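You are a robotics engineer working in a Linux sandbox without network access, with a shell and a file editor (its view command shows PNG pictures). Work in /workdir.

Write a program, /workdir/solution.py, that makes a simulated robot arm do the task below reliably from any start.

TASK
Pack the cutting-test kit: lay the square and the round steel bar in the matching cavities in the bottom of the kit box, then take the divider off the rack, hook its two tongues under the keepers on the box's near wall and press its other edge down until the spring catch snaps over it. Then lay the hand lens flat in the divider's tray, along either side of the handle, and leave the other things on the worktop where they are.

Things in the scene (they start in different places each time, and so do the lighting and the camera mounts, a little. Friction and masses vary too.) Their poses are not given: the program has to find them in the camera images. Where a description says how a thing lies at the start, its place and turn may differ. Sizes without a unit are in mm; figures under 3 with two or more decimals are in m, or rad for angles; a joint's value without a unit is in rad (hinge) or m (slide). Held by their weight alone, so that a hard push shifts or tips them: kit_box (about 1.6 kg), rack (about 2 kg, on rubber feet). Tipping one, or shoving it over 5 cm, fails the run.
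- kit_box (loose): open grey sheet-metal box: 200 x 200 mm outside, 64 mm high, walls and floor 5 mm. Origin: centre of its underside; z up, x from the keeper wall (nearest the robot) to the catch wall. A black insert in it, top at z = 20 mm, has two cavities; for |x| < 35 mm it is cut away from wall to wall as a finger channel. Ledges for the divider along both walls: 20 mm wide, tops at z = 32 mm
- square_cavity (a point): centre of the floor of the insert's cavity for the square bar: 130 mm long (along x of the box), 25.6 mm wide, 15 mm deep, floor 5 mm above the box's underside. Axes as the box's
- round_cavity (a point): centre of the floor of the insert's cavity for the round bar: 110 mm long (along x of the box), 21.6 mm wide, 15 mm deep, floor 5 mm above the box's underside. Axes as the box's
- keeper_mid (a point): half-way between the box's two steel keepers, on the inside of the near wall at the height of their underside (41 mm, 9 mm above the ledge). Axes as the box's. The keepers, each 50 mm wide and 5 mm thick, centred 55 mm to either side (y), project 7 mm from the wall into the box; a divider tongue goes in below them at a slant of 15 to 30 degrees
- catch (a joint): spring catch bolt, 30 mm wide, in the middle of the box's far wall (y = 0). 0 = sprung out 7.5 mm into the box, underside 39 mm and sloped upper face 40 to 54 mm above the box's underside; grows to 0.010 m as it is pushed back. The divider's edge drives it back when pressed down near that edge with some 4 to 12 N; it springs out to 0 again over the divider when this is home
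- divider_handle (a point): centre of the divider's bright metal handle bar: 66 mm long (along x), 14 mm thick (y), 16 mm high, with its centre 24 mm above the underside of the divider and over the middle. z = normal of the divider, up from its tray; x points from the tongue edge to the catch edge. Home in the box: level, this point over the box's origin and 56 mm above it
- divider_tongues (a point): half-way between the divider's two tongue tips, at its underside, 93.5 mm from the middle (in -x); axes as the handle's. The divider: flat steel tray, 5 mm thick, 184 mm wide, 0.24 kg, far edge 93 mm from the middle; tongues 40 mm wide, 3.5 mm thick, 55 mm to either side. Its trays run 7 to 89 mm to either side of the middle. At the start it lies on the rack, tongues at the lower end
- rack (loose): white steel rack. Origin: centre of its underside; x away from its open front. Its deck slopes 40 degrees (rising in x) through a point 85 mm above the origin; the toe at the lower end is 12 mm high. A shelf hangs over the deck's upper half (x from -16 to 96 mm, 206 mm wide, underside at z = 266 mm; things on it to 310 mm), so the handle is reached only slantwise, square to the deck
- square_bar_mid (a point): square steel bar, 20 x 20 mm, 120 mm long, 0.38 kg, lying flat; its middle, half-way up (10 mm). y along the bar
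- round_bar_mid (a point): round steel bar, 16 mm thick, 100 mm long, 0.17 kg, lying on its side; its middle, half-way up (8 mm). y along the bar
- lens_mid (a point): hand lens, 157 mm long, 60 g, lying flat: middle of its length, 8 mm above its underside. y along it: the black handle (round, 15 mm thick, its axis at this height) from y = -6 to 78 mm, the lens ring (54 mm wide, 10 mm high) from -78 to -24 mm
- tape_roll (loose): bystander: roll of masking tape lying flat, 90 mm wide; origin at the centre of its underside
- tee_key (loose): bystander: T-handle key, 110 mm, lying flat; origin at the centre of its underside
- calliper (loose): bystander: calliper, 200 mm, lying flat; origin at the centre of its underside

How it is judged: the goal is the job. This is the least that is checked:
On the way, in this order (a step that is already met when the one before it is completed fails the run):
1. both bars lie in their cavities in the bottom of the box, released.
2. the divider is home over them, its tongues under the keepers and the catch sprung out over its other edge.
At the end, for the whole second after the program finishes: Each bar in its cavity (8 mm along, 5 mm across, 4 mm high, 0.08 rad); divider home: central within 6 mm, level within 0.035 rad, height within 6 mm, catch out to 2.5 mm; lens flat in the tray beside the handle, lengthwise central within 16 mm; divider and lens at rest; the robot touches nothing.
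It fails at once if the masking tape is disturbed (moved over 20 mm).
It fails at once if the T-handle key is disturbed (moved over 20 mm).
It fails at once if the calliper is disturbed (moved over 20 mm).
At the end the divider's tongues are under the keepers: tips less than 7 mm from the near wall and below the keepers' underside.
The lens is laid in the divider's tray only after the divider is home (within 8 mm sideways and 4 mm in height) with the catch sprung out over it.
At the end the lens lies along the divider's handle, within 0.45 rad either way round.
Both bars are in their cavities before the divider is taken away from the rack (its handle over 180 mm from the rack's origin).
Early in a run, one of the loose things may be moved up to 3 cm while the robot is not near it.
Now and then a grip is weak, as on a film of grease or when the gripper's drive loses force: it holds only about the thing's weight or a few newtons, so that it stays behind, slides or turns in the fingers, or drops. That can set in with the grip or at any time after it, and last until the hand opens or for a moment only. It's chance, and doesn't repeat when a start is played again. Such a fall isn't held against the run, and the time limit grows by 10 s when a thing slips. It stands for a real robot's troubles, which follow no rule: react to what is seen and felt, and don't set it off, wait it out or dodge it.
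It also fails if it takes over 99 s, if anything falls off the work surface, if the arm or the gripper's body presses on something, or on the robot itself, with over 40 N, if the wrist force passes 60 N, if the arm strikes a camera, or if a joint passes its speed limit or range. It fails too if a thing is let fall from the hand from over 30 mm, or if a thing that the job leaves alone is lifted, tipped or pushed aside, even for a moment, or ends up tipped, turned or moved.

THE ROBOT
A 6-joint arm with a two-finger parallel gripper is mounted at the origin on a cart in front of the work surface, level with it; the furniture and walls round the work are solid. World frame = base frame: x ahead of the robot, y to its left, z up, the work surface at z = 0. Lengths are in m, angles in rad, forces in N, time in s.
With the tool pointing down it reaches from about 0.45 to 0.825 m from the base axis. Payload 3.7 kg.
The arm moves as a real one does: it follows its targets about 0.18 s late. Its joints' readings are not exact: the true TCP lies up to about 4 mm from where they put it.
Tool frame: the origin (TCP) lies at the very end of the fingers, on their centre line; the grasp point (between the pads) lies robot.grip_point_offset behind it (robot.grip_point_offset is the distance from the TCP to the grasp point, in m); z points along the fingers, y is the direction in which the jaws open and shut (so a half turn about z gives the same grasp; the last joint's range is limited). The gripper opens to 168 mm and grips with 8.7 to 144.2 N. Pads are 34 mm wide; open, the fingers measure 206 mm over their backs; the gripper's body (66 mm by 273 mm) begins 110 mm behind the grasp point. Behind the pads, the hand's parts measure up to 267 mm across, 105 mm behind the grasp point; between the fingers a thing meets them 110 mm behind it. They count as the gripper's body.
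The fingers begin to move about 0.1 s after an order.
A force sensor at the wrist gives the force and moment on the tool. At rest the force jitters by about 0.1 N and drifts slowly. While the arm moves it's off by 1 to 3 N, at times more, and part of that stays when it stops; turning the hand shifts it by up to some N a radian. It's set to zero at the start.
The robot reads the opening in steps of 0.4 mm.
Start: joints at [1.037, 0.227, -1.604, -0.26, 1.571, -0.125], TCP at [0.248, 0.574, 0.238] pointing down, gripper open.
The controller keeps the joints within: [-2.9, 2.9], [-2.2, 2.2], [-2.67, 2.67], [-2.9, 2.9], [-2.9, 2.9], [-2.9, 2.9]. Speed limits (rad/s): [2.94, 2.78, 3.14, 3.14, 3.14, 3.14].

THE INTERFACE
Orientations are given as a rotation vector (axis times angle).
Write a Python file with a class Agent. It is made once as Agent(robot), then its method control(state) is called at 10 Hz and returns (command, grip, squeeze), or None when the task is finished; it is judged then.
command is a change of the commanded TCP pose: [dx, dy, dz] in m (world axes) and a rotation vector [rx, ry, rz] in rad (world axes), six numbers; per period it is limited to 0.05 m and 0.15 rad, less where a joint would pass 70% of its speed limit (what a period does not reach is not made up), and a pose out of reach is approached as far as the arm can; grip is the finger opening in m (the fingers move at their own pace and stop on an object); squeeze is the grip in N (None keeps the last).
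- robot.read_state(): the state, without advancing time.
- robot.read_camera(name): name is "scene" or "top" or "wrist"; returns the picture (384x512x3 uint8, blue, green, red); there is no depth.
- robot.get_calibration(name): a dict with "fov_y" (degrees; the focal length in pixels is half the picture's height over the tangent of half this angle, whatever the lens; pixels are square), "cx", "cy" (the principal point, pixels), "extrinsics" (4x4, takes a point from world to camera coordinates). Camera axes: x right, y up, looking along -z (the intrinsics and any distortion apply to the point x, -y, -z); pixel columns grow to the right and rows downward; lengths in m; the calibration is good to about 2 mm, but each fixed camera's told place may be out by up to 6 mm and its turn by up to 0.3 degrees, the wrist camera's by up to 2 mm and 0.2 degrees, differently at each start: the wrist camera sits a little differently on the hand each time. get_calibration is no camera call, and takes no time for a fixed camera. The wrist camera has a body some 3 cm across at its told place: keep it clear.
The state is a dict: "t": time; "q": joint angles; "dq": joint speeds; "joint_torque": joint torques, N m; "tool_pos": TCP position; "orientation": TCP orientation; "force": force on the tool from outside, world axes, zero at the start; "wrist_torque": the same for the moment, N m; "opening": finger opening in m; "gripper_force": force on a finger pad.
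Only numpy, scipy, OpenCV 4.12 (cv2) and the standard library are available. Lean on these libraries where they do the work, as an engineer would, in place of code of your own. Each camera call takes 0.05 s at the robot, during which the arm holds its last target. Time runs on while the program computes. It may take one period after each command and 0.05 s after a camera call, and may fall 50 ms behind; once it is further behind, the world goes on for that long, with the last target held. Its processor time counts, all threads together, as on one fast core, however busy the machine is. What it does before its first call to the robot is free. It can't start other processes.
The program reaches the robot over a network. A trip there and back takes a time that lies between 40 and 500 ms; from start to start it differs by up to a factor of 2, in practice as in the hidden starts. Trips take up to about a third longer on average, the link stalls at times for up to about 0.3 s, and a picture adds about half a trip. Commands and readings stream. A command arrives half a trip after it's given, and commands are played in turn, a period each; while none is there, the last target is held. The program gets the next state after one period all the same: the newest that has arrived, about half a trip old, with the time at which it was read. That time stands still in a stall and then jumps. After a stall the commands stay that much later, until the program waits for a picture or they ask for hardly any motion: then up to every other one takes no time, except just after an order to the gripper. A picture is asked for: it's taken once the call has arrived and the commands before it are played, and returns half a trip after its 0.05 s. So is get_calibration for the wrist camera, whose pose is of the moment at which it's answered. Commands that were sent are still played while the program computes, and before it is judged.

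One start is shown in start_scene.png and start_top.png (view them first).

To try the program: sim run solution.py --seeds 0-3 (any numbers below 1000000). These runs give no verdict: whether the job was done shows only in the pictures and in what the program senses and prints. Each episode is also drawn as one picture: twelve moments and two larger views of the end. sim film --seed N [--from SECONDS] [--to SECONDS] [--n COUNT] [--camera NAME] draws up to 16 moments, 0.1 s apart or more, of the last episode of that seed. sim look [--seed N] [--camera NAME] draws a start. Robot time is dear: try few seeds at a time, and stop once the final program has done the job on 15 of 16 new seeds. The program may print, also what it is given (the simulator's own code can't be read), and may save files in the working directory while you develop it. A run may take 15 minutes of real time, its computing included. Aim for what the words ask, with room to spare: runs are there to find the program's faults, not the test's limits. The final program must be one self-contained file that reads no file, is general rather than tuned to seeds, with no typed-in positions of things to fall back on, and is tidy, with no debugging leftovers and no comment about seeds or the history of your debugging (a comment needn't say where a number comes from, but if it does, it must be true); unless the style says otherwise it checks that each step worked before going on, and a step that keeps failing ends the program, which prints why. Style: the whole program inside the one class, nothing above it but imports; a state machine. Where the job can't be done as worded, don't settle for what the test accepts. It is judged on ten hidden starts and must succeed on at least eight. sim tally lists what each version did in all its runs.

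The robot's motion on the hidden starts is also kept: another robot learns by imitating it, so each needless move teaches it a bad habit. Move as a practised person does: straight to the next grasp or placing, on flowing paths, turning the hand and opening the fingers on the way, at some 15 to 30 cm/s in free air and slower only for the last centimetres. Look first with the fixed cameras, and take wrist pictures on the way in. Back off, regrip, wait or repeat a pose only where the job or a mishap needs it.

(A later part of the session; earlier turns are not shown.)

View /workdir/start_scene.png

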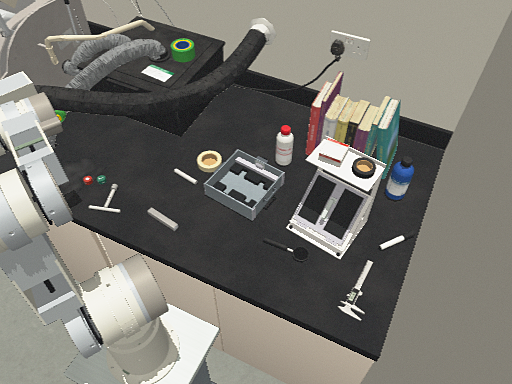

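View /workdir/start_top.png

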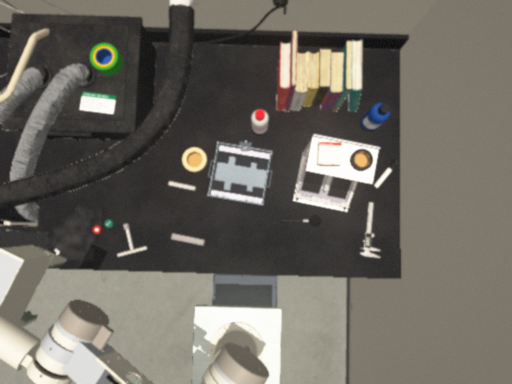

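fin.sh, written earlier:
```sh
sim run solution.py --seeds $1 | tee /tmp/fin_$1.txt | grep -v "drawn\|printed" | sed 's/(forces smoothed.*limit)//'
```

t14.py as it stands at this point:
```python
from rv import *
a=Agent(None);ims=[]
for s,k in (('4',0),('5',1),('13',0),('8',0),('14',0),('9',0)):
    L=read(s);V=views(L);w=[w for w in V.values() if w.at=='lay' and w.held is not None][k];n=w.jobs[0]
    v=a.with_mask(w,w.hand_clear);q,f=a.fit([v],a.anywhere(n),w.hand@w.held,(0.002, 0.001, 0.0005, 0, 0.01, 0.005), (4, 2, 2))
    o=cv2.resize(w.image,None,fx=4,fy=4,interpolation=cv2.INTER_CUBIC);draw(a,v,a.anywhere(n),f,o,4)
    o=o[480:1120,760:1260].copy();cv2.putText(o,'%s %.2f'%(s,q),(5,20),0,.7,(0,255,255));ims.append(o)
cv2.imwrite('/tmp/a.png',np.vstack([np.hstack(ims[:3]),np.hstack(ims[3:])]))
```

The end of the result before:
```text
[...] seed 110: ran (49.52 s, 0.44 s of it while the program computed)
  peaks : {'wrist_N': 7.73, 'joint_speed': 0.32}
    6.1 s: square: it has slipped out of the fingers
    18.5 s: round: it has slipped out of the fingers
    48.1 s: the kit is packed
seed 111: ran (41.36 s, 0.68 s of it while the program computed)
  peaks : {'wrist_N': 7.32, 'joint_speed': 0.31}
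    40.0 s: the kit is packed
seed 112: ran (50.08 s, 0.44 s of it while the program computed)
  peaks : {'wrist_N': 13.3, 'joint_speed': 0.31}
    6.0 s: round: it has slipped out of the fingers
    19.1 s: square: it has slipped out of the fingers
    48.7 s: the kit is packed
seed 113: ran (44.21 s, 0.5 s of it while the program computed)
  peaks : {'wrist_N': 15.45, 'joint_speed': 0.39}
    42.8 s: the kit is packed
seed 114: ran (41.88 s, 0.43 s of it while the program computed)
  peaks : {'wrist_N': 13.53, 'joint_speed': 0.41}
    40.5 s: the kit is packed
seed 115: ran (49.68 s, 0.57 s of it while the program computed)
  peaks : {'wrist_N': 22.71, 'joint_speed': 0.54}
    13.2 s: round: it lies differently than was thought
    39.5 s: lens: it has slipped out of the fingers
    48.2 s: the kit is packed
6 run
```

```bash
cd /workdir && cat > ver.py <<'P'
import re,sys,subprocess,cv2,numpy as np
rows=[]
t=''.join(open('/tmp/fin_%s.txt'%k).read() for k in sys.argv[1:])
for s,b in re.findall(r'seed (\d+): (.*?)(?=\nseed \d+|\Z)',t,re.S):
    T=float(re.search(r'([\d.]+) s: (the kit|giving)',b)[1])-3.4*len(re.findall(r's: (lens|divider):',b))
    f=re.search(r'seed %s drawn, picture: (\S+)'%s,t)[1]
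    p=subprocess.run(f'sim film --seed {s} --from {T-22.8:.1f} --to {T-21.2:.1f} --n 2 --camera wrist',shell=True,capture_output=True,text=True).stdout.split()[-1]
    P=cv2.imread(p);h=P.shape[0];w=h*4//3
    c=lambda I:cv2.resize(I[:int(I.shape[0]*.74)],(520,290))
    o=np.hstack([c(P[:,:w]),c(P[:,w:2*w]),c(cv2.imread(f)[675:,:600])]);o=(255*(o/255.)**.6).astype(np.uint8)
    cv2.putText(o,s,(5,50),0,.8,(0,255,0),2);rows.append(o)
cv2.imwrite('/tmp/a.png',np.vstack(rows))
P
python3 ver.py 110-115; sim film --seed 115 --from 10 --to 19 --n 16 --camera top
```

View /tmp/a.png

```text
picture: /workdir/pics/part_11_115.png
```

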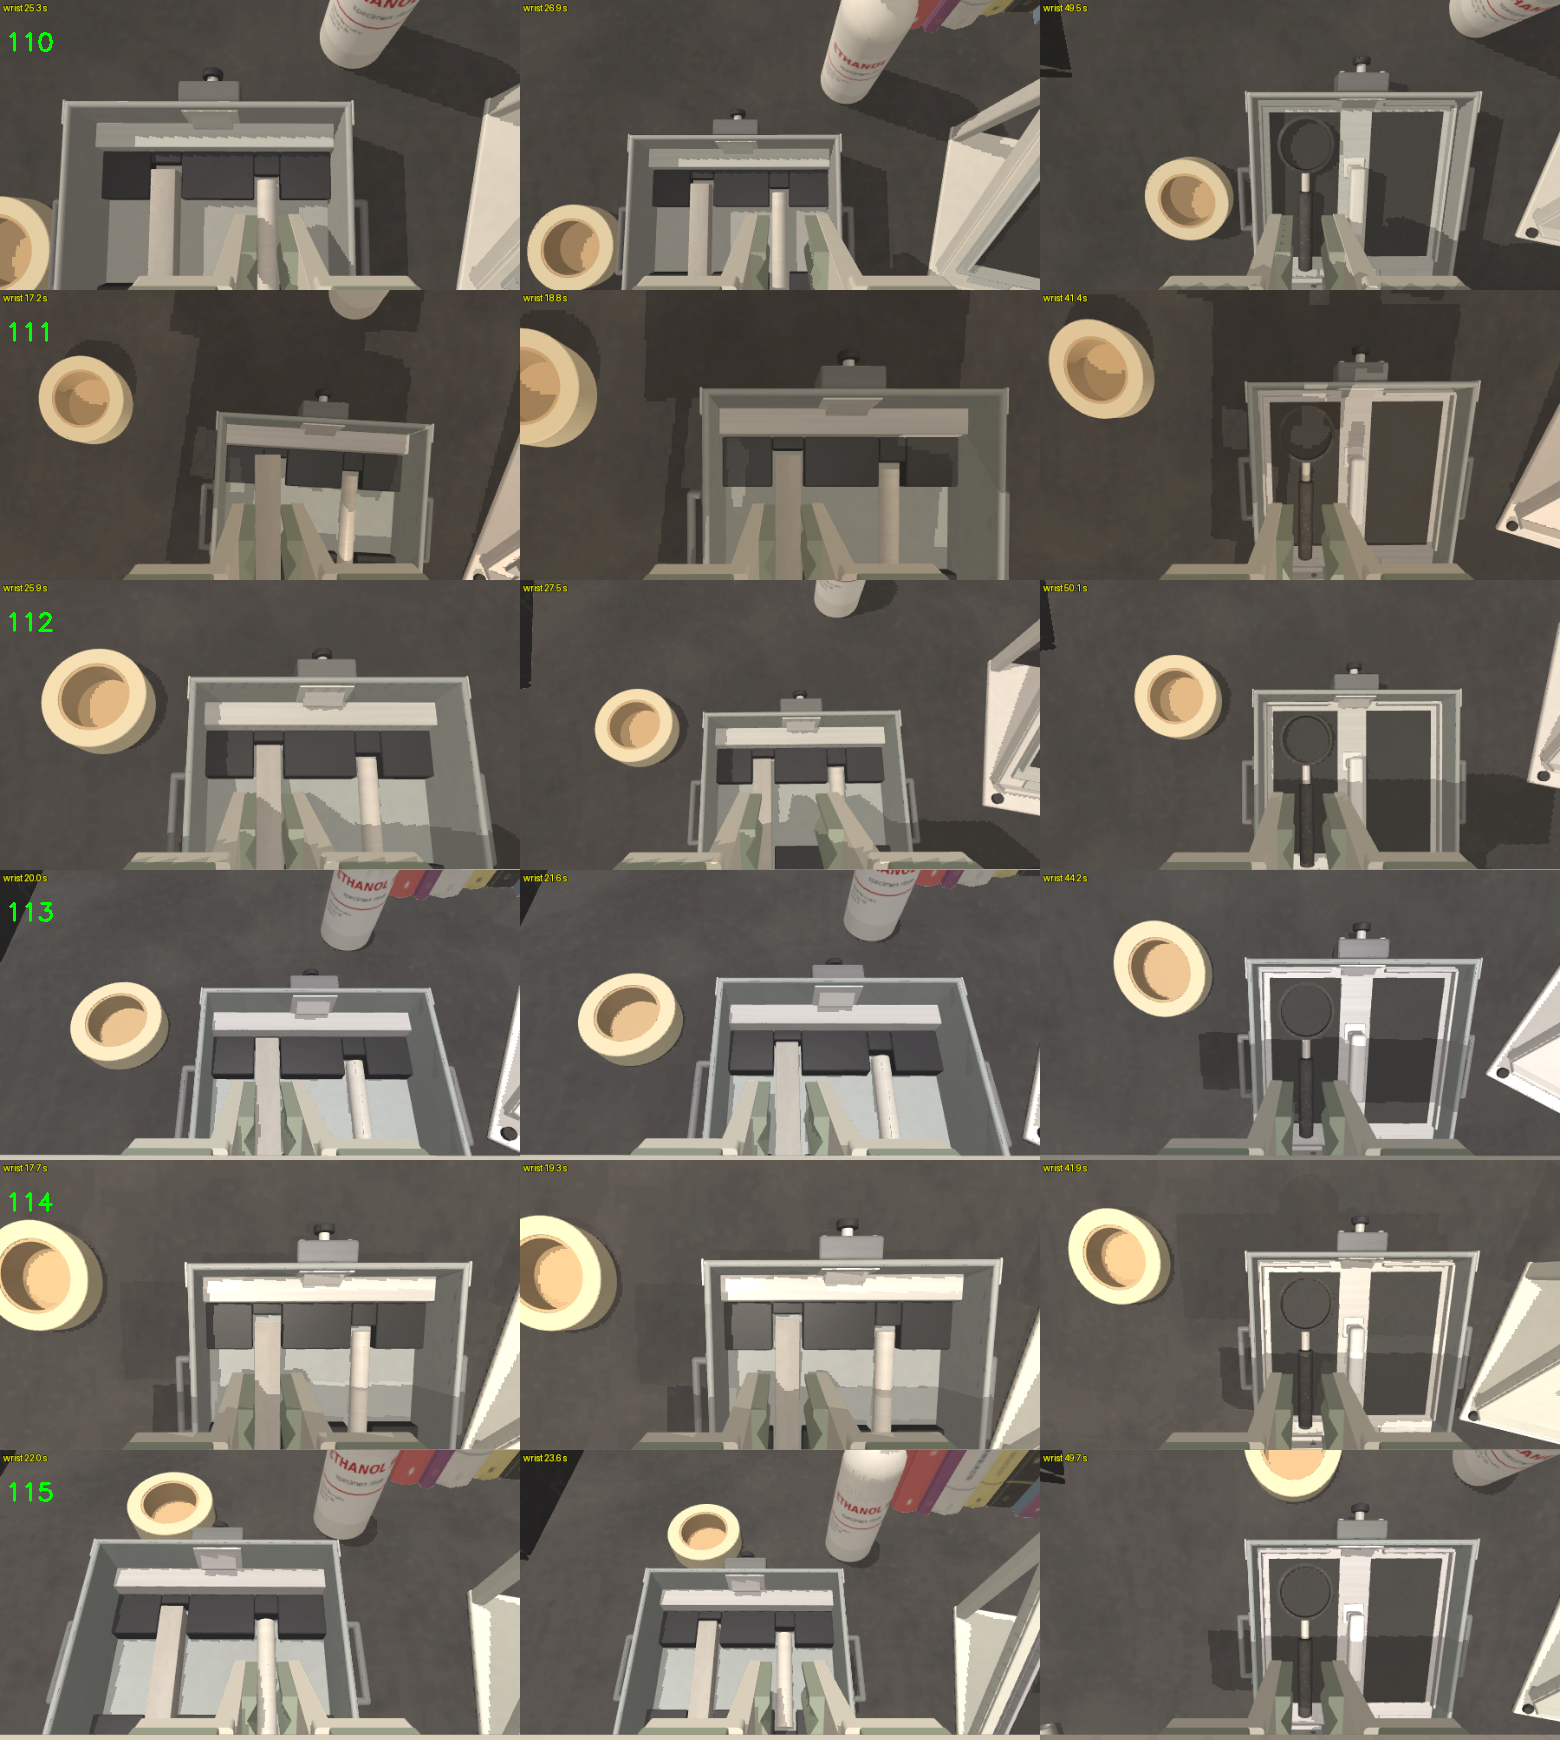

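View /workdir/pics/part_11_115.png

```bash
cd /workdir && bash fin.sh 116-120
```

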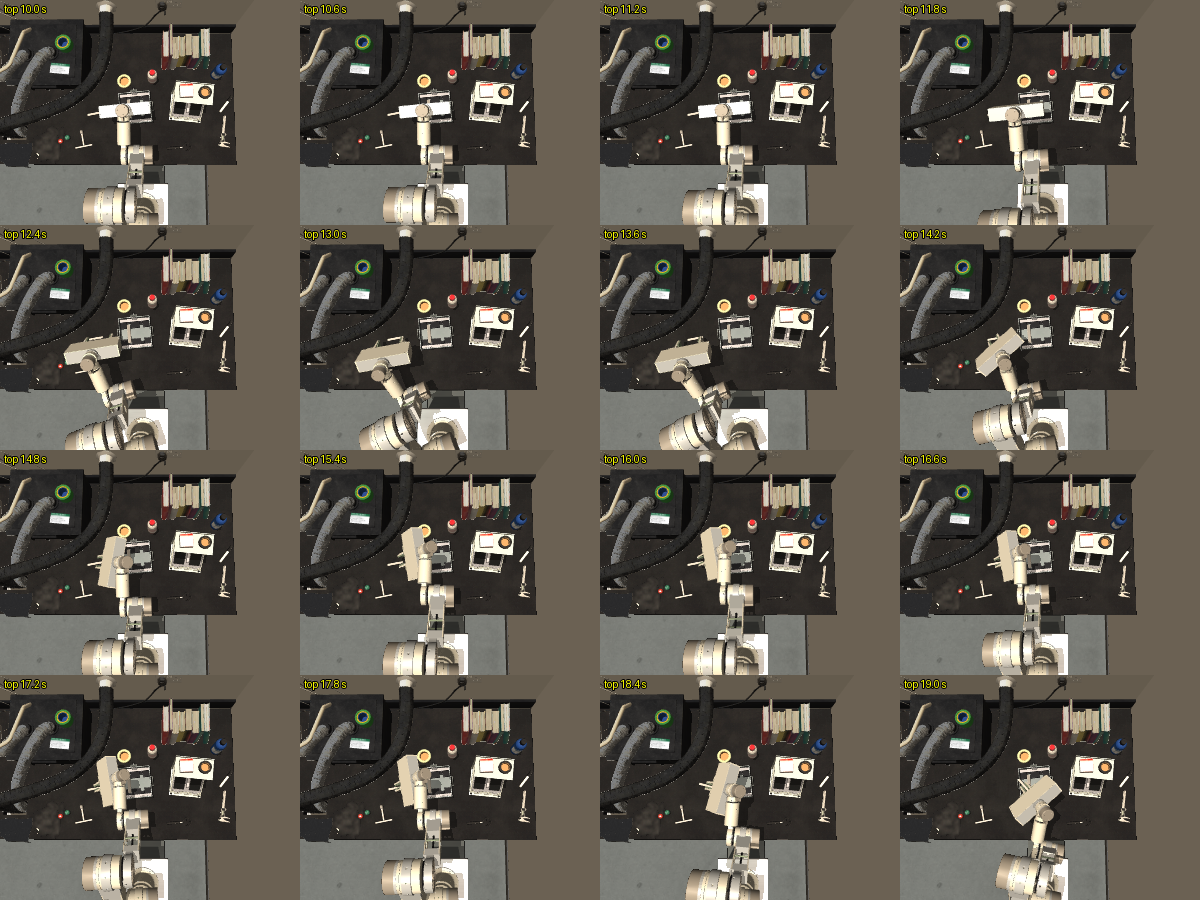

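```text
seed 116: ran (47.23 s, 0.47 s of it while the program computed)
  peaks : {'wrist_N': 10.26, 'joint_speed': 0.29}
    14.0 s: round: it has slipped out of the fingers
    32.4 s: divider: the catch has not snapped over it
    45.8 s: the kit is packed
seed 117: ran (54.13 s, 0.64 s of it while the program computed)
  peaks : {'wrist_N': 8.59, 'joint_speed': 0.44}
    23.3 s: square: it has slipped out of the fingers
    52.7 s: the kit is packed
seed 118: ran (46.18 s, 0.42 s of it while the program computed)
  peaks : {'wrist_N': 7.27, 'joint_speed': 0.41}
    6.0 s: square: it has slipped out of the fingers
    44.7 s: the kit is packed
seed 119: ran (45.84 s, 0.46 s of it while the program computed)
  peaks : {'wrist_N': 8.79, 'joint_speed': 0.46}
    35.9 s: lens: it has slipped out of the fingers
    44.4 s: the kit is packed
seed 120: ran (41.56 s, 0.39 s of it while the program computed)
  peaks : {'wrist_N': 7.44, 'joint_speed': 0.43}
    40.1 s: the kit is packed
5 run
```

```bash
cd /workdir && python3 ver.py 116-120; sim film --seed 117 --from 11 --to 31 --n 16 --camera wrist; sim film --seed 116 --from 28.5 --to 35.5 --n 16 --camera wrist
```

View /tmp/a.png

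```text
picture: /workdir/pics/part_17_117.png
picture: /workdir/pics/part_18_116.png
```

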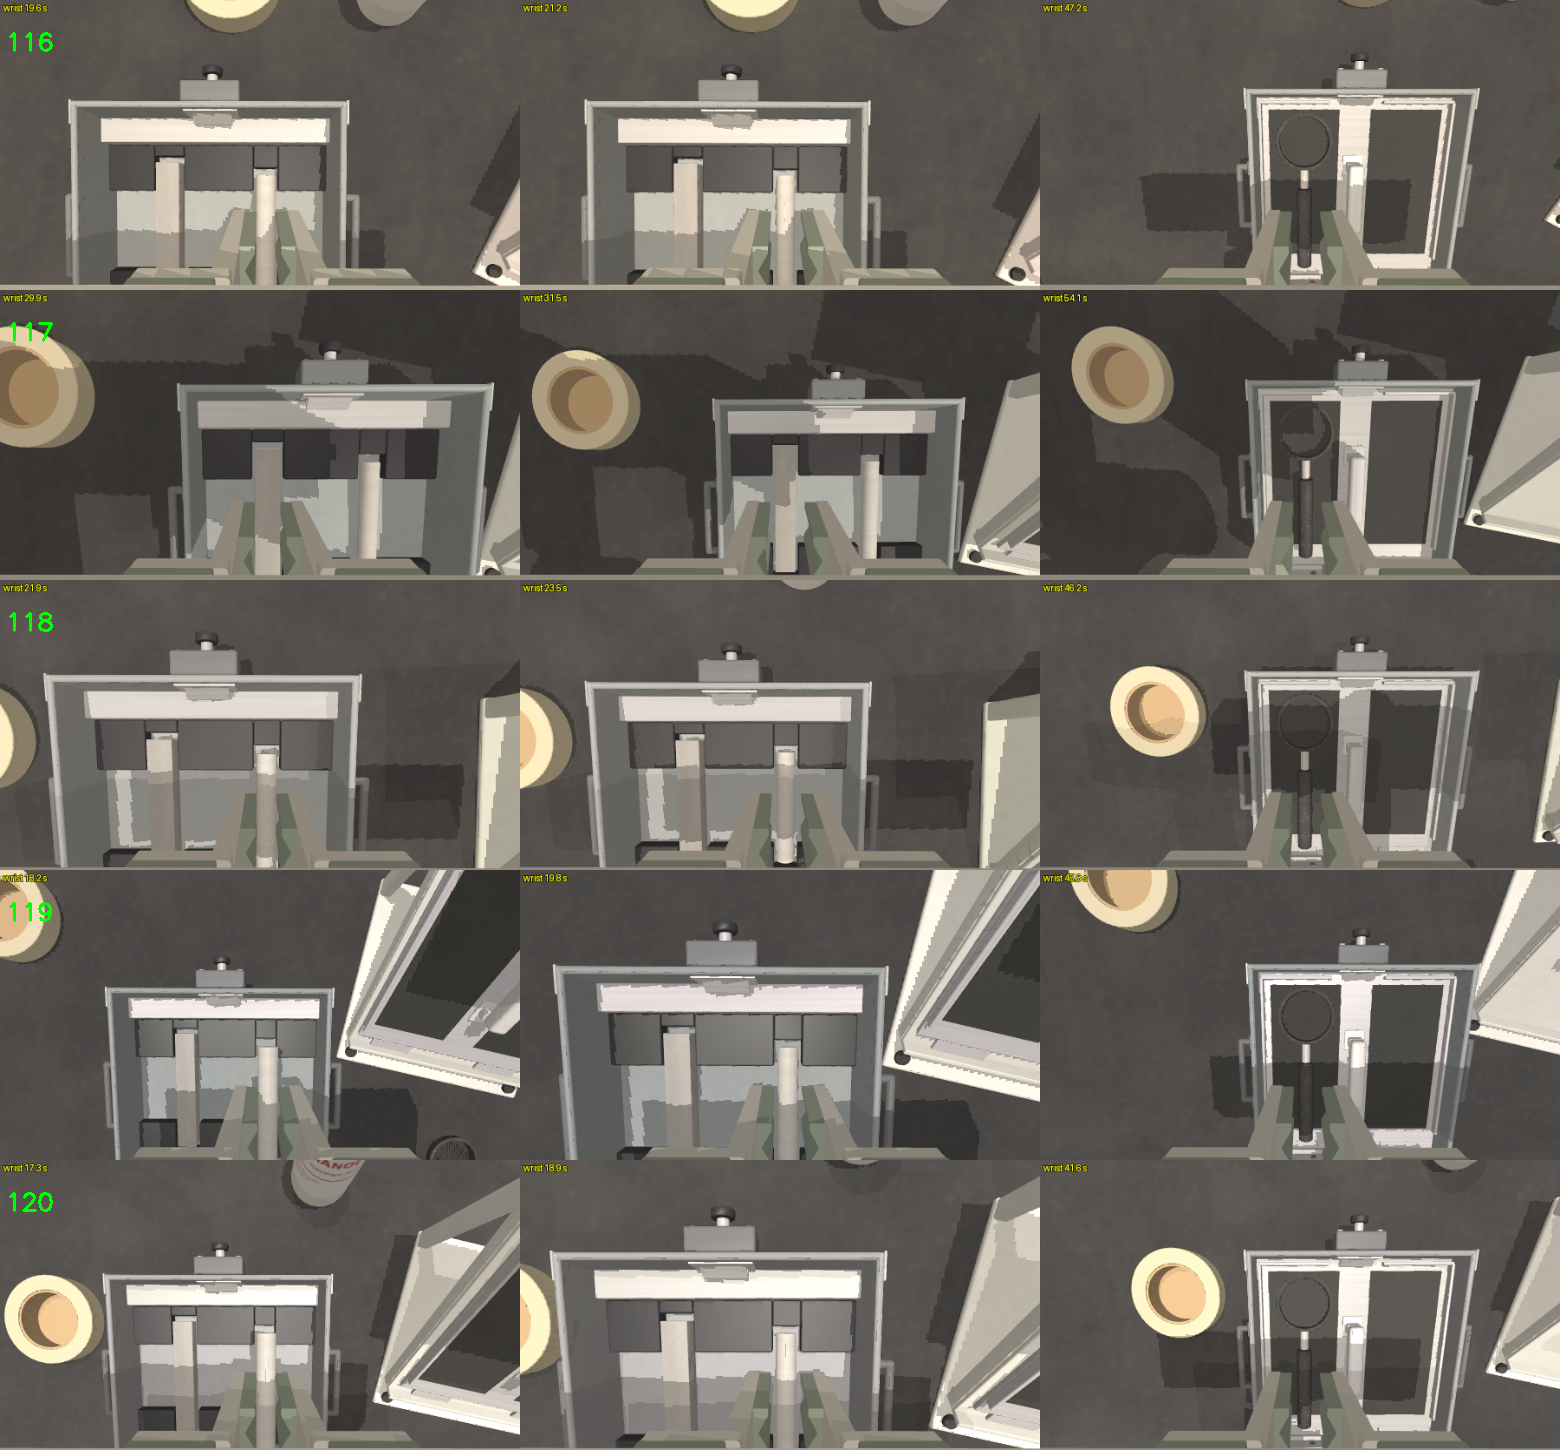

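View /workdir/pics/part_17_117.png

View /workdir/pics/part_18_116.png

```bash
cd /workdir && bash fin.sh 121-125; sim tally | tail -4
```

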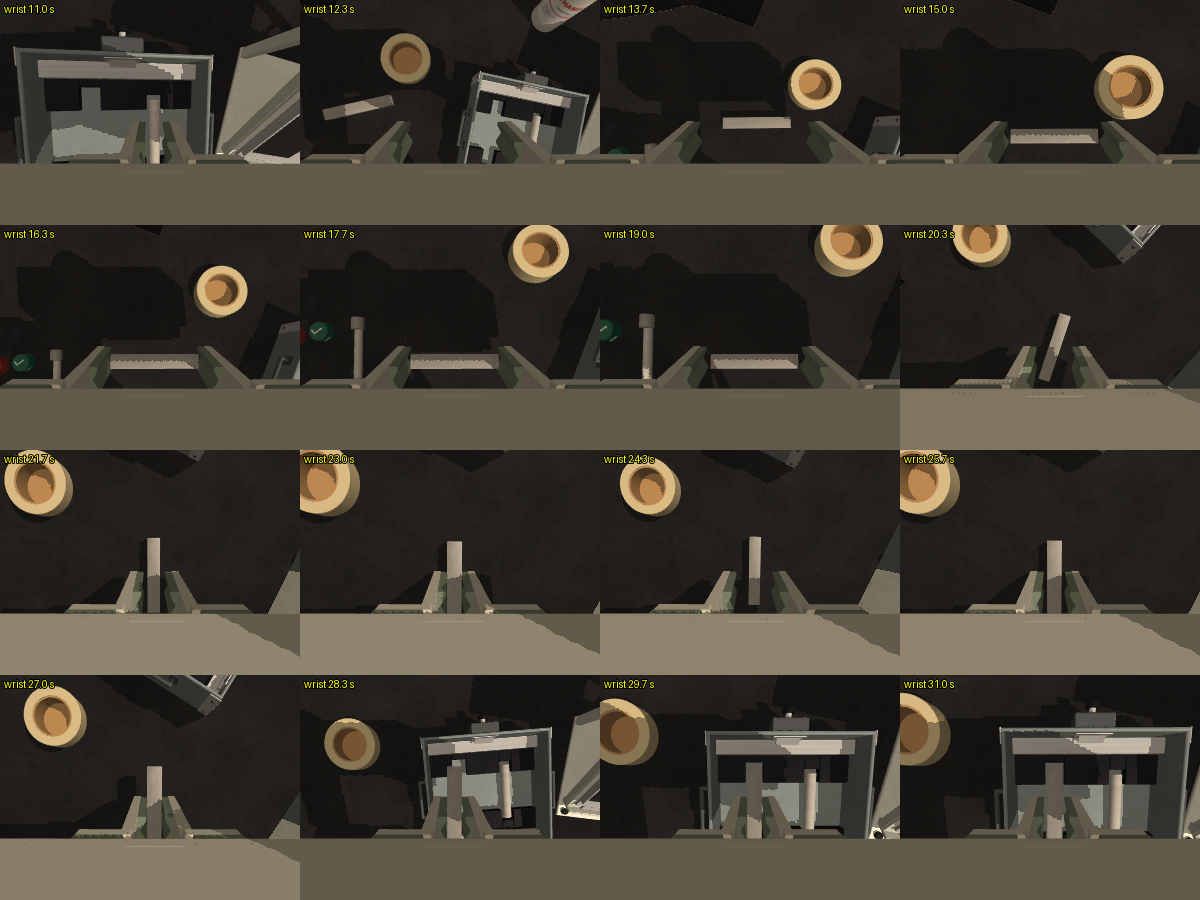

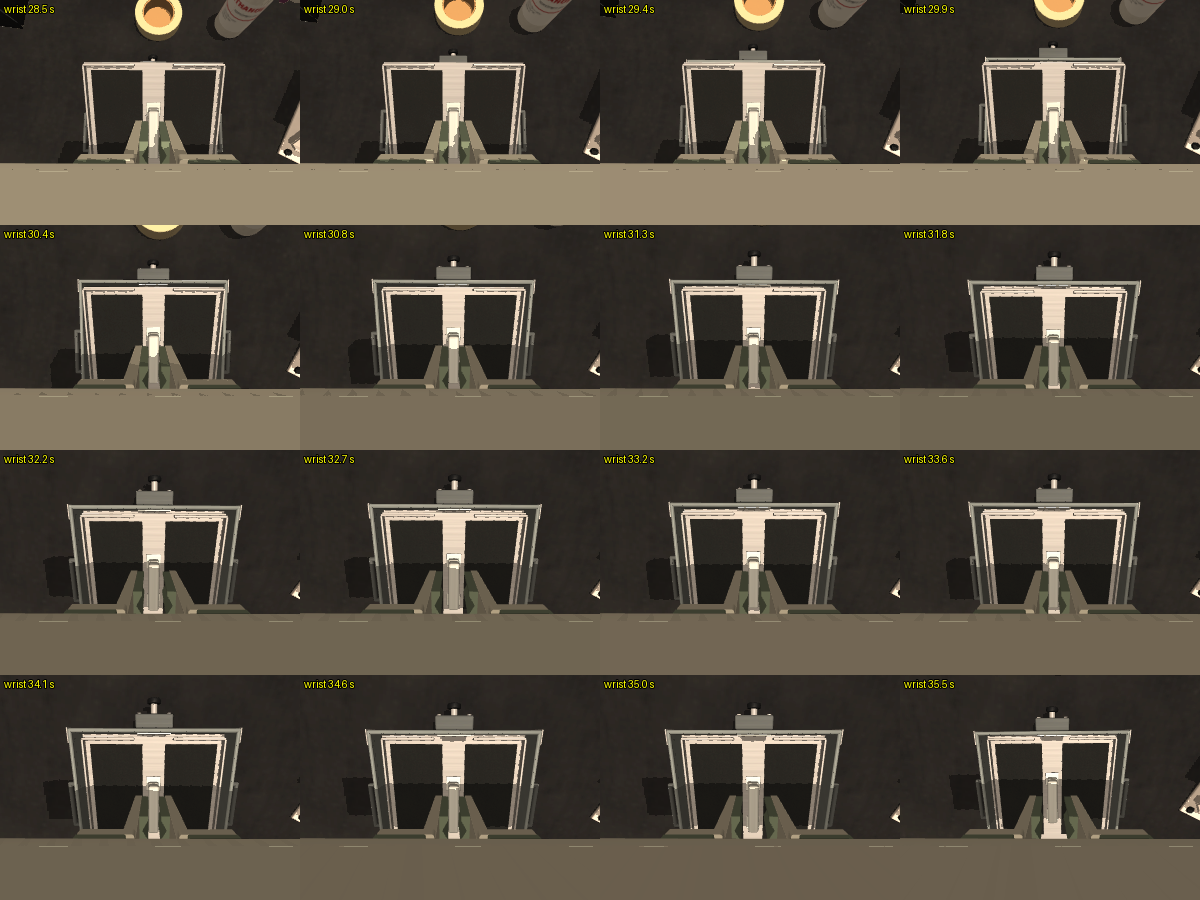

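```text
seed 121: ran (42.11 s, 0.54 s of it while the program computed)
  peaks : {'wrist_N': 14.36, 'joint_speed': 0.31}
    40.7 s: the kit is packed
seed 122: ran (43.72 s, 0.38 s of it while the program computed)
  peaks : {'wrist_N': 10.66, 'joint_speed': 0.31}
    42.3 s: the kit is packed
seed 123: ran (43.17 s, 0.42 s of it while the program computed)
  peaks : {'wrist_N': 10.02, 'joint_speed': 0.33}
    41.7 s: the kit is packed
seed 124: ran (41.28 s, 0.53 s of it while the program computed)
  peaks : {'wrist_N': 7.26, 'joint_speed': 0.34}
    39.9 s: the kit is packed
seed 125: ran (42.04 s, 0.55 s of it while the program computed)
  peaks : {'wrist_N': 7.33, 'joint_speed': 0.33}
    40.7 s: the kit is packed
5 run
version 18, dev.py: 2 runs, on seeds 106,109; peak wrist force 8 N, highest fall 0 mm, largest shift of a thing to be left alone 0 mm
version 19, pdev.py: 1 runs, on seeds 106; peak wrist force 16 N, highest fall 0 mm, largest shift of a thing to be left alone 0 mm
version 20, dev.py: 1 runs, on seeds 109; peak wrist force 19 N, highest fall 0 mm, largest shift of a thing to be left alone 0 mm
version 21, solution.py as it stands: 16 runs, on seeds 110-125; peak wrist force 23 N, highest fall 2 mm, largest shift of a thing to be left alone 0 mm
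```

```bash
cd /workdir && python3 ver.py 121-125; md5sum solution.py; sed -n 1,12p solution.py; grep -n -i "seed\|debug\|open(" solution.py; sim tally
```

View /tmp/a.png

```text
eb3e1bfeedee9e847476bbfdbc8efe85  solution.py
from itertools import product
from types import SimpleNamespace

import cv2
import numpy as np
from scipy.interpolate import CubicSpline
from scipy.optimize import least_squares
from scipy.spatial.transform import Rotation


class Agent:
    """Packs the cutting-test kit: both bars, then the divider, then the lens.
versions 1-9: 30 runs
version 10, dev.py: 6 runs, on seeds 4-9; peak wrist force 16 N, highest fall 8 mm, largest shift of a thing to be left alone 0 mm
version 11, fdev11.py: 1 runs, on seeds 11; peak wrist force 7 N, highest fall 11 mm, largest shift of a thing to be left alone 7 mm
version 12, fdev10.py: 1 runs, on seeds 10; peak wrist force 29 N, highest fall 6 mm, largest shift of a thing to be left alone 0 mm
version 13, fdev11.py: 1 runs, on seeds 11; peak wrist force 25 N, highest fall 8 mm, largest shift of a thing to be left alone 6 mm
version 14, dev.py: 5 runs, on seeds 0,12,14,17,19; peak wrist force 38 N, highest fall 1 mm, largest shift of a thing to be left alone 0 mm
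version 15, pdev.py: 1 runs, on seeds 19; peak wrist force 10 N, highest fall 10 mm, largest shift of a thing to be left alone 0 mm
version 16, pdev.py: 1 runs, on seeds 13; peak wrist force 11 N, highest fall 0 mm, largest shift of a thing to be left alone 0 mm
version 17, solution.py: 10 runs, on seeds 100-109; peak wrist force 60 N, highest fall 3 mm, largest shift of a thing to be left alone 0 mm
version 18, dev.py: 2 runs, on seeds 106,109; peak wrist force 8 N, highest fall 0 mm, largest shift of a thing to be left alone 0 mm
version 19, pdev.py: 1 runs, on seeds 106; peak wrist force 16 N, highest fall 0 mm, largest shift of a thing to be left alone 0 mm
version 20, dev.py: 1 runs, on seeds 109; peak wrist force 19 N, highest fall 0 mm, largest shift of a thing to be left alone 0 mm
version 21, solution.py as it stands: 16 runs, on seeds 110-125; peak wrist force 23 N, highest fall 2 mm, largest shift of a thing to be left alone 0 mm
```

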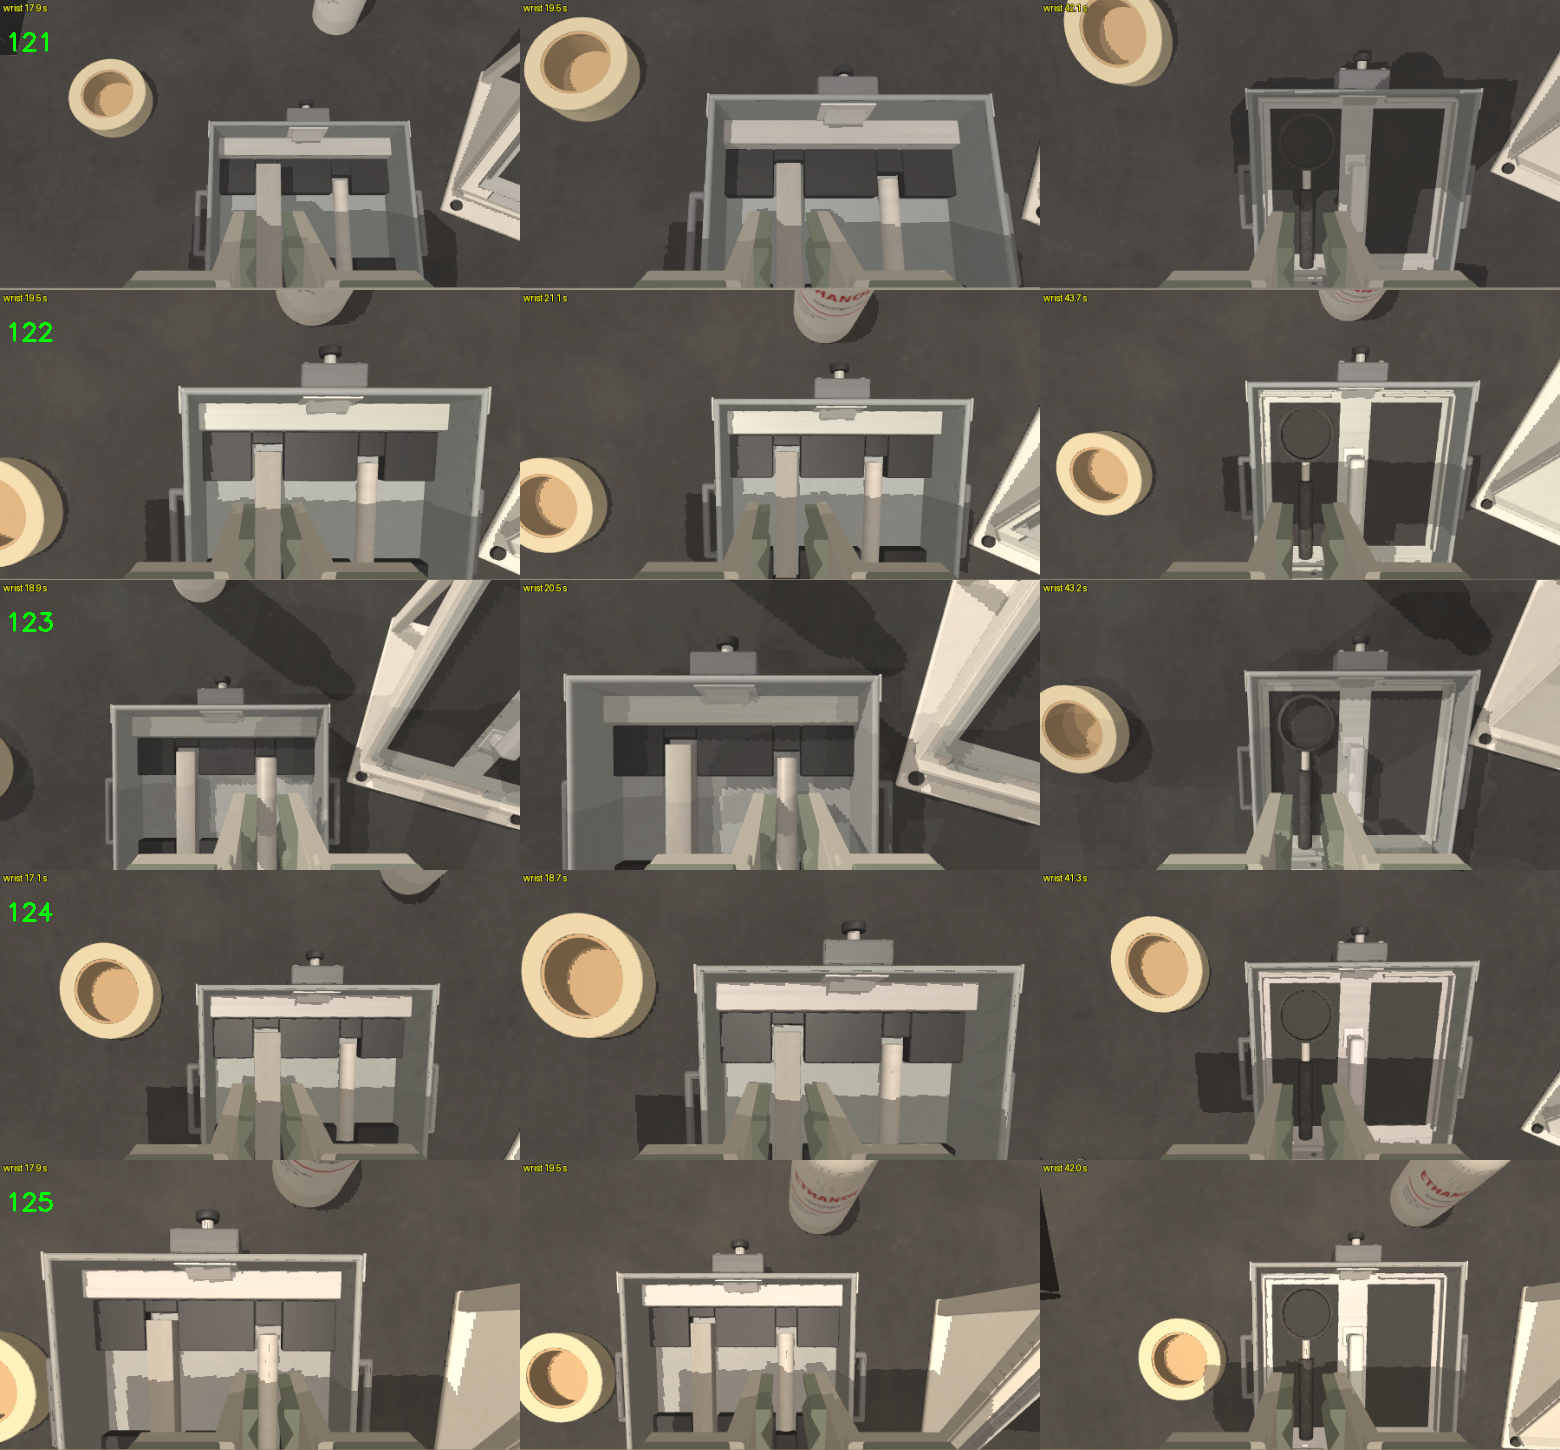

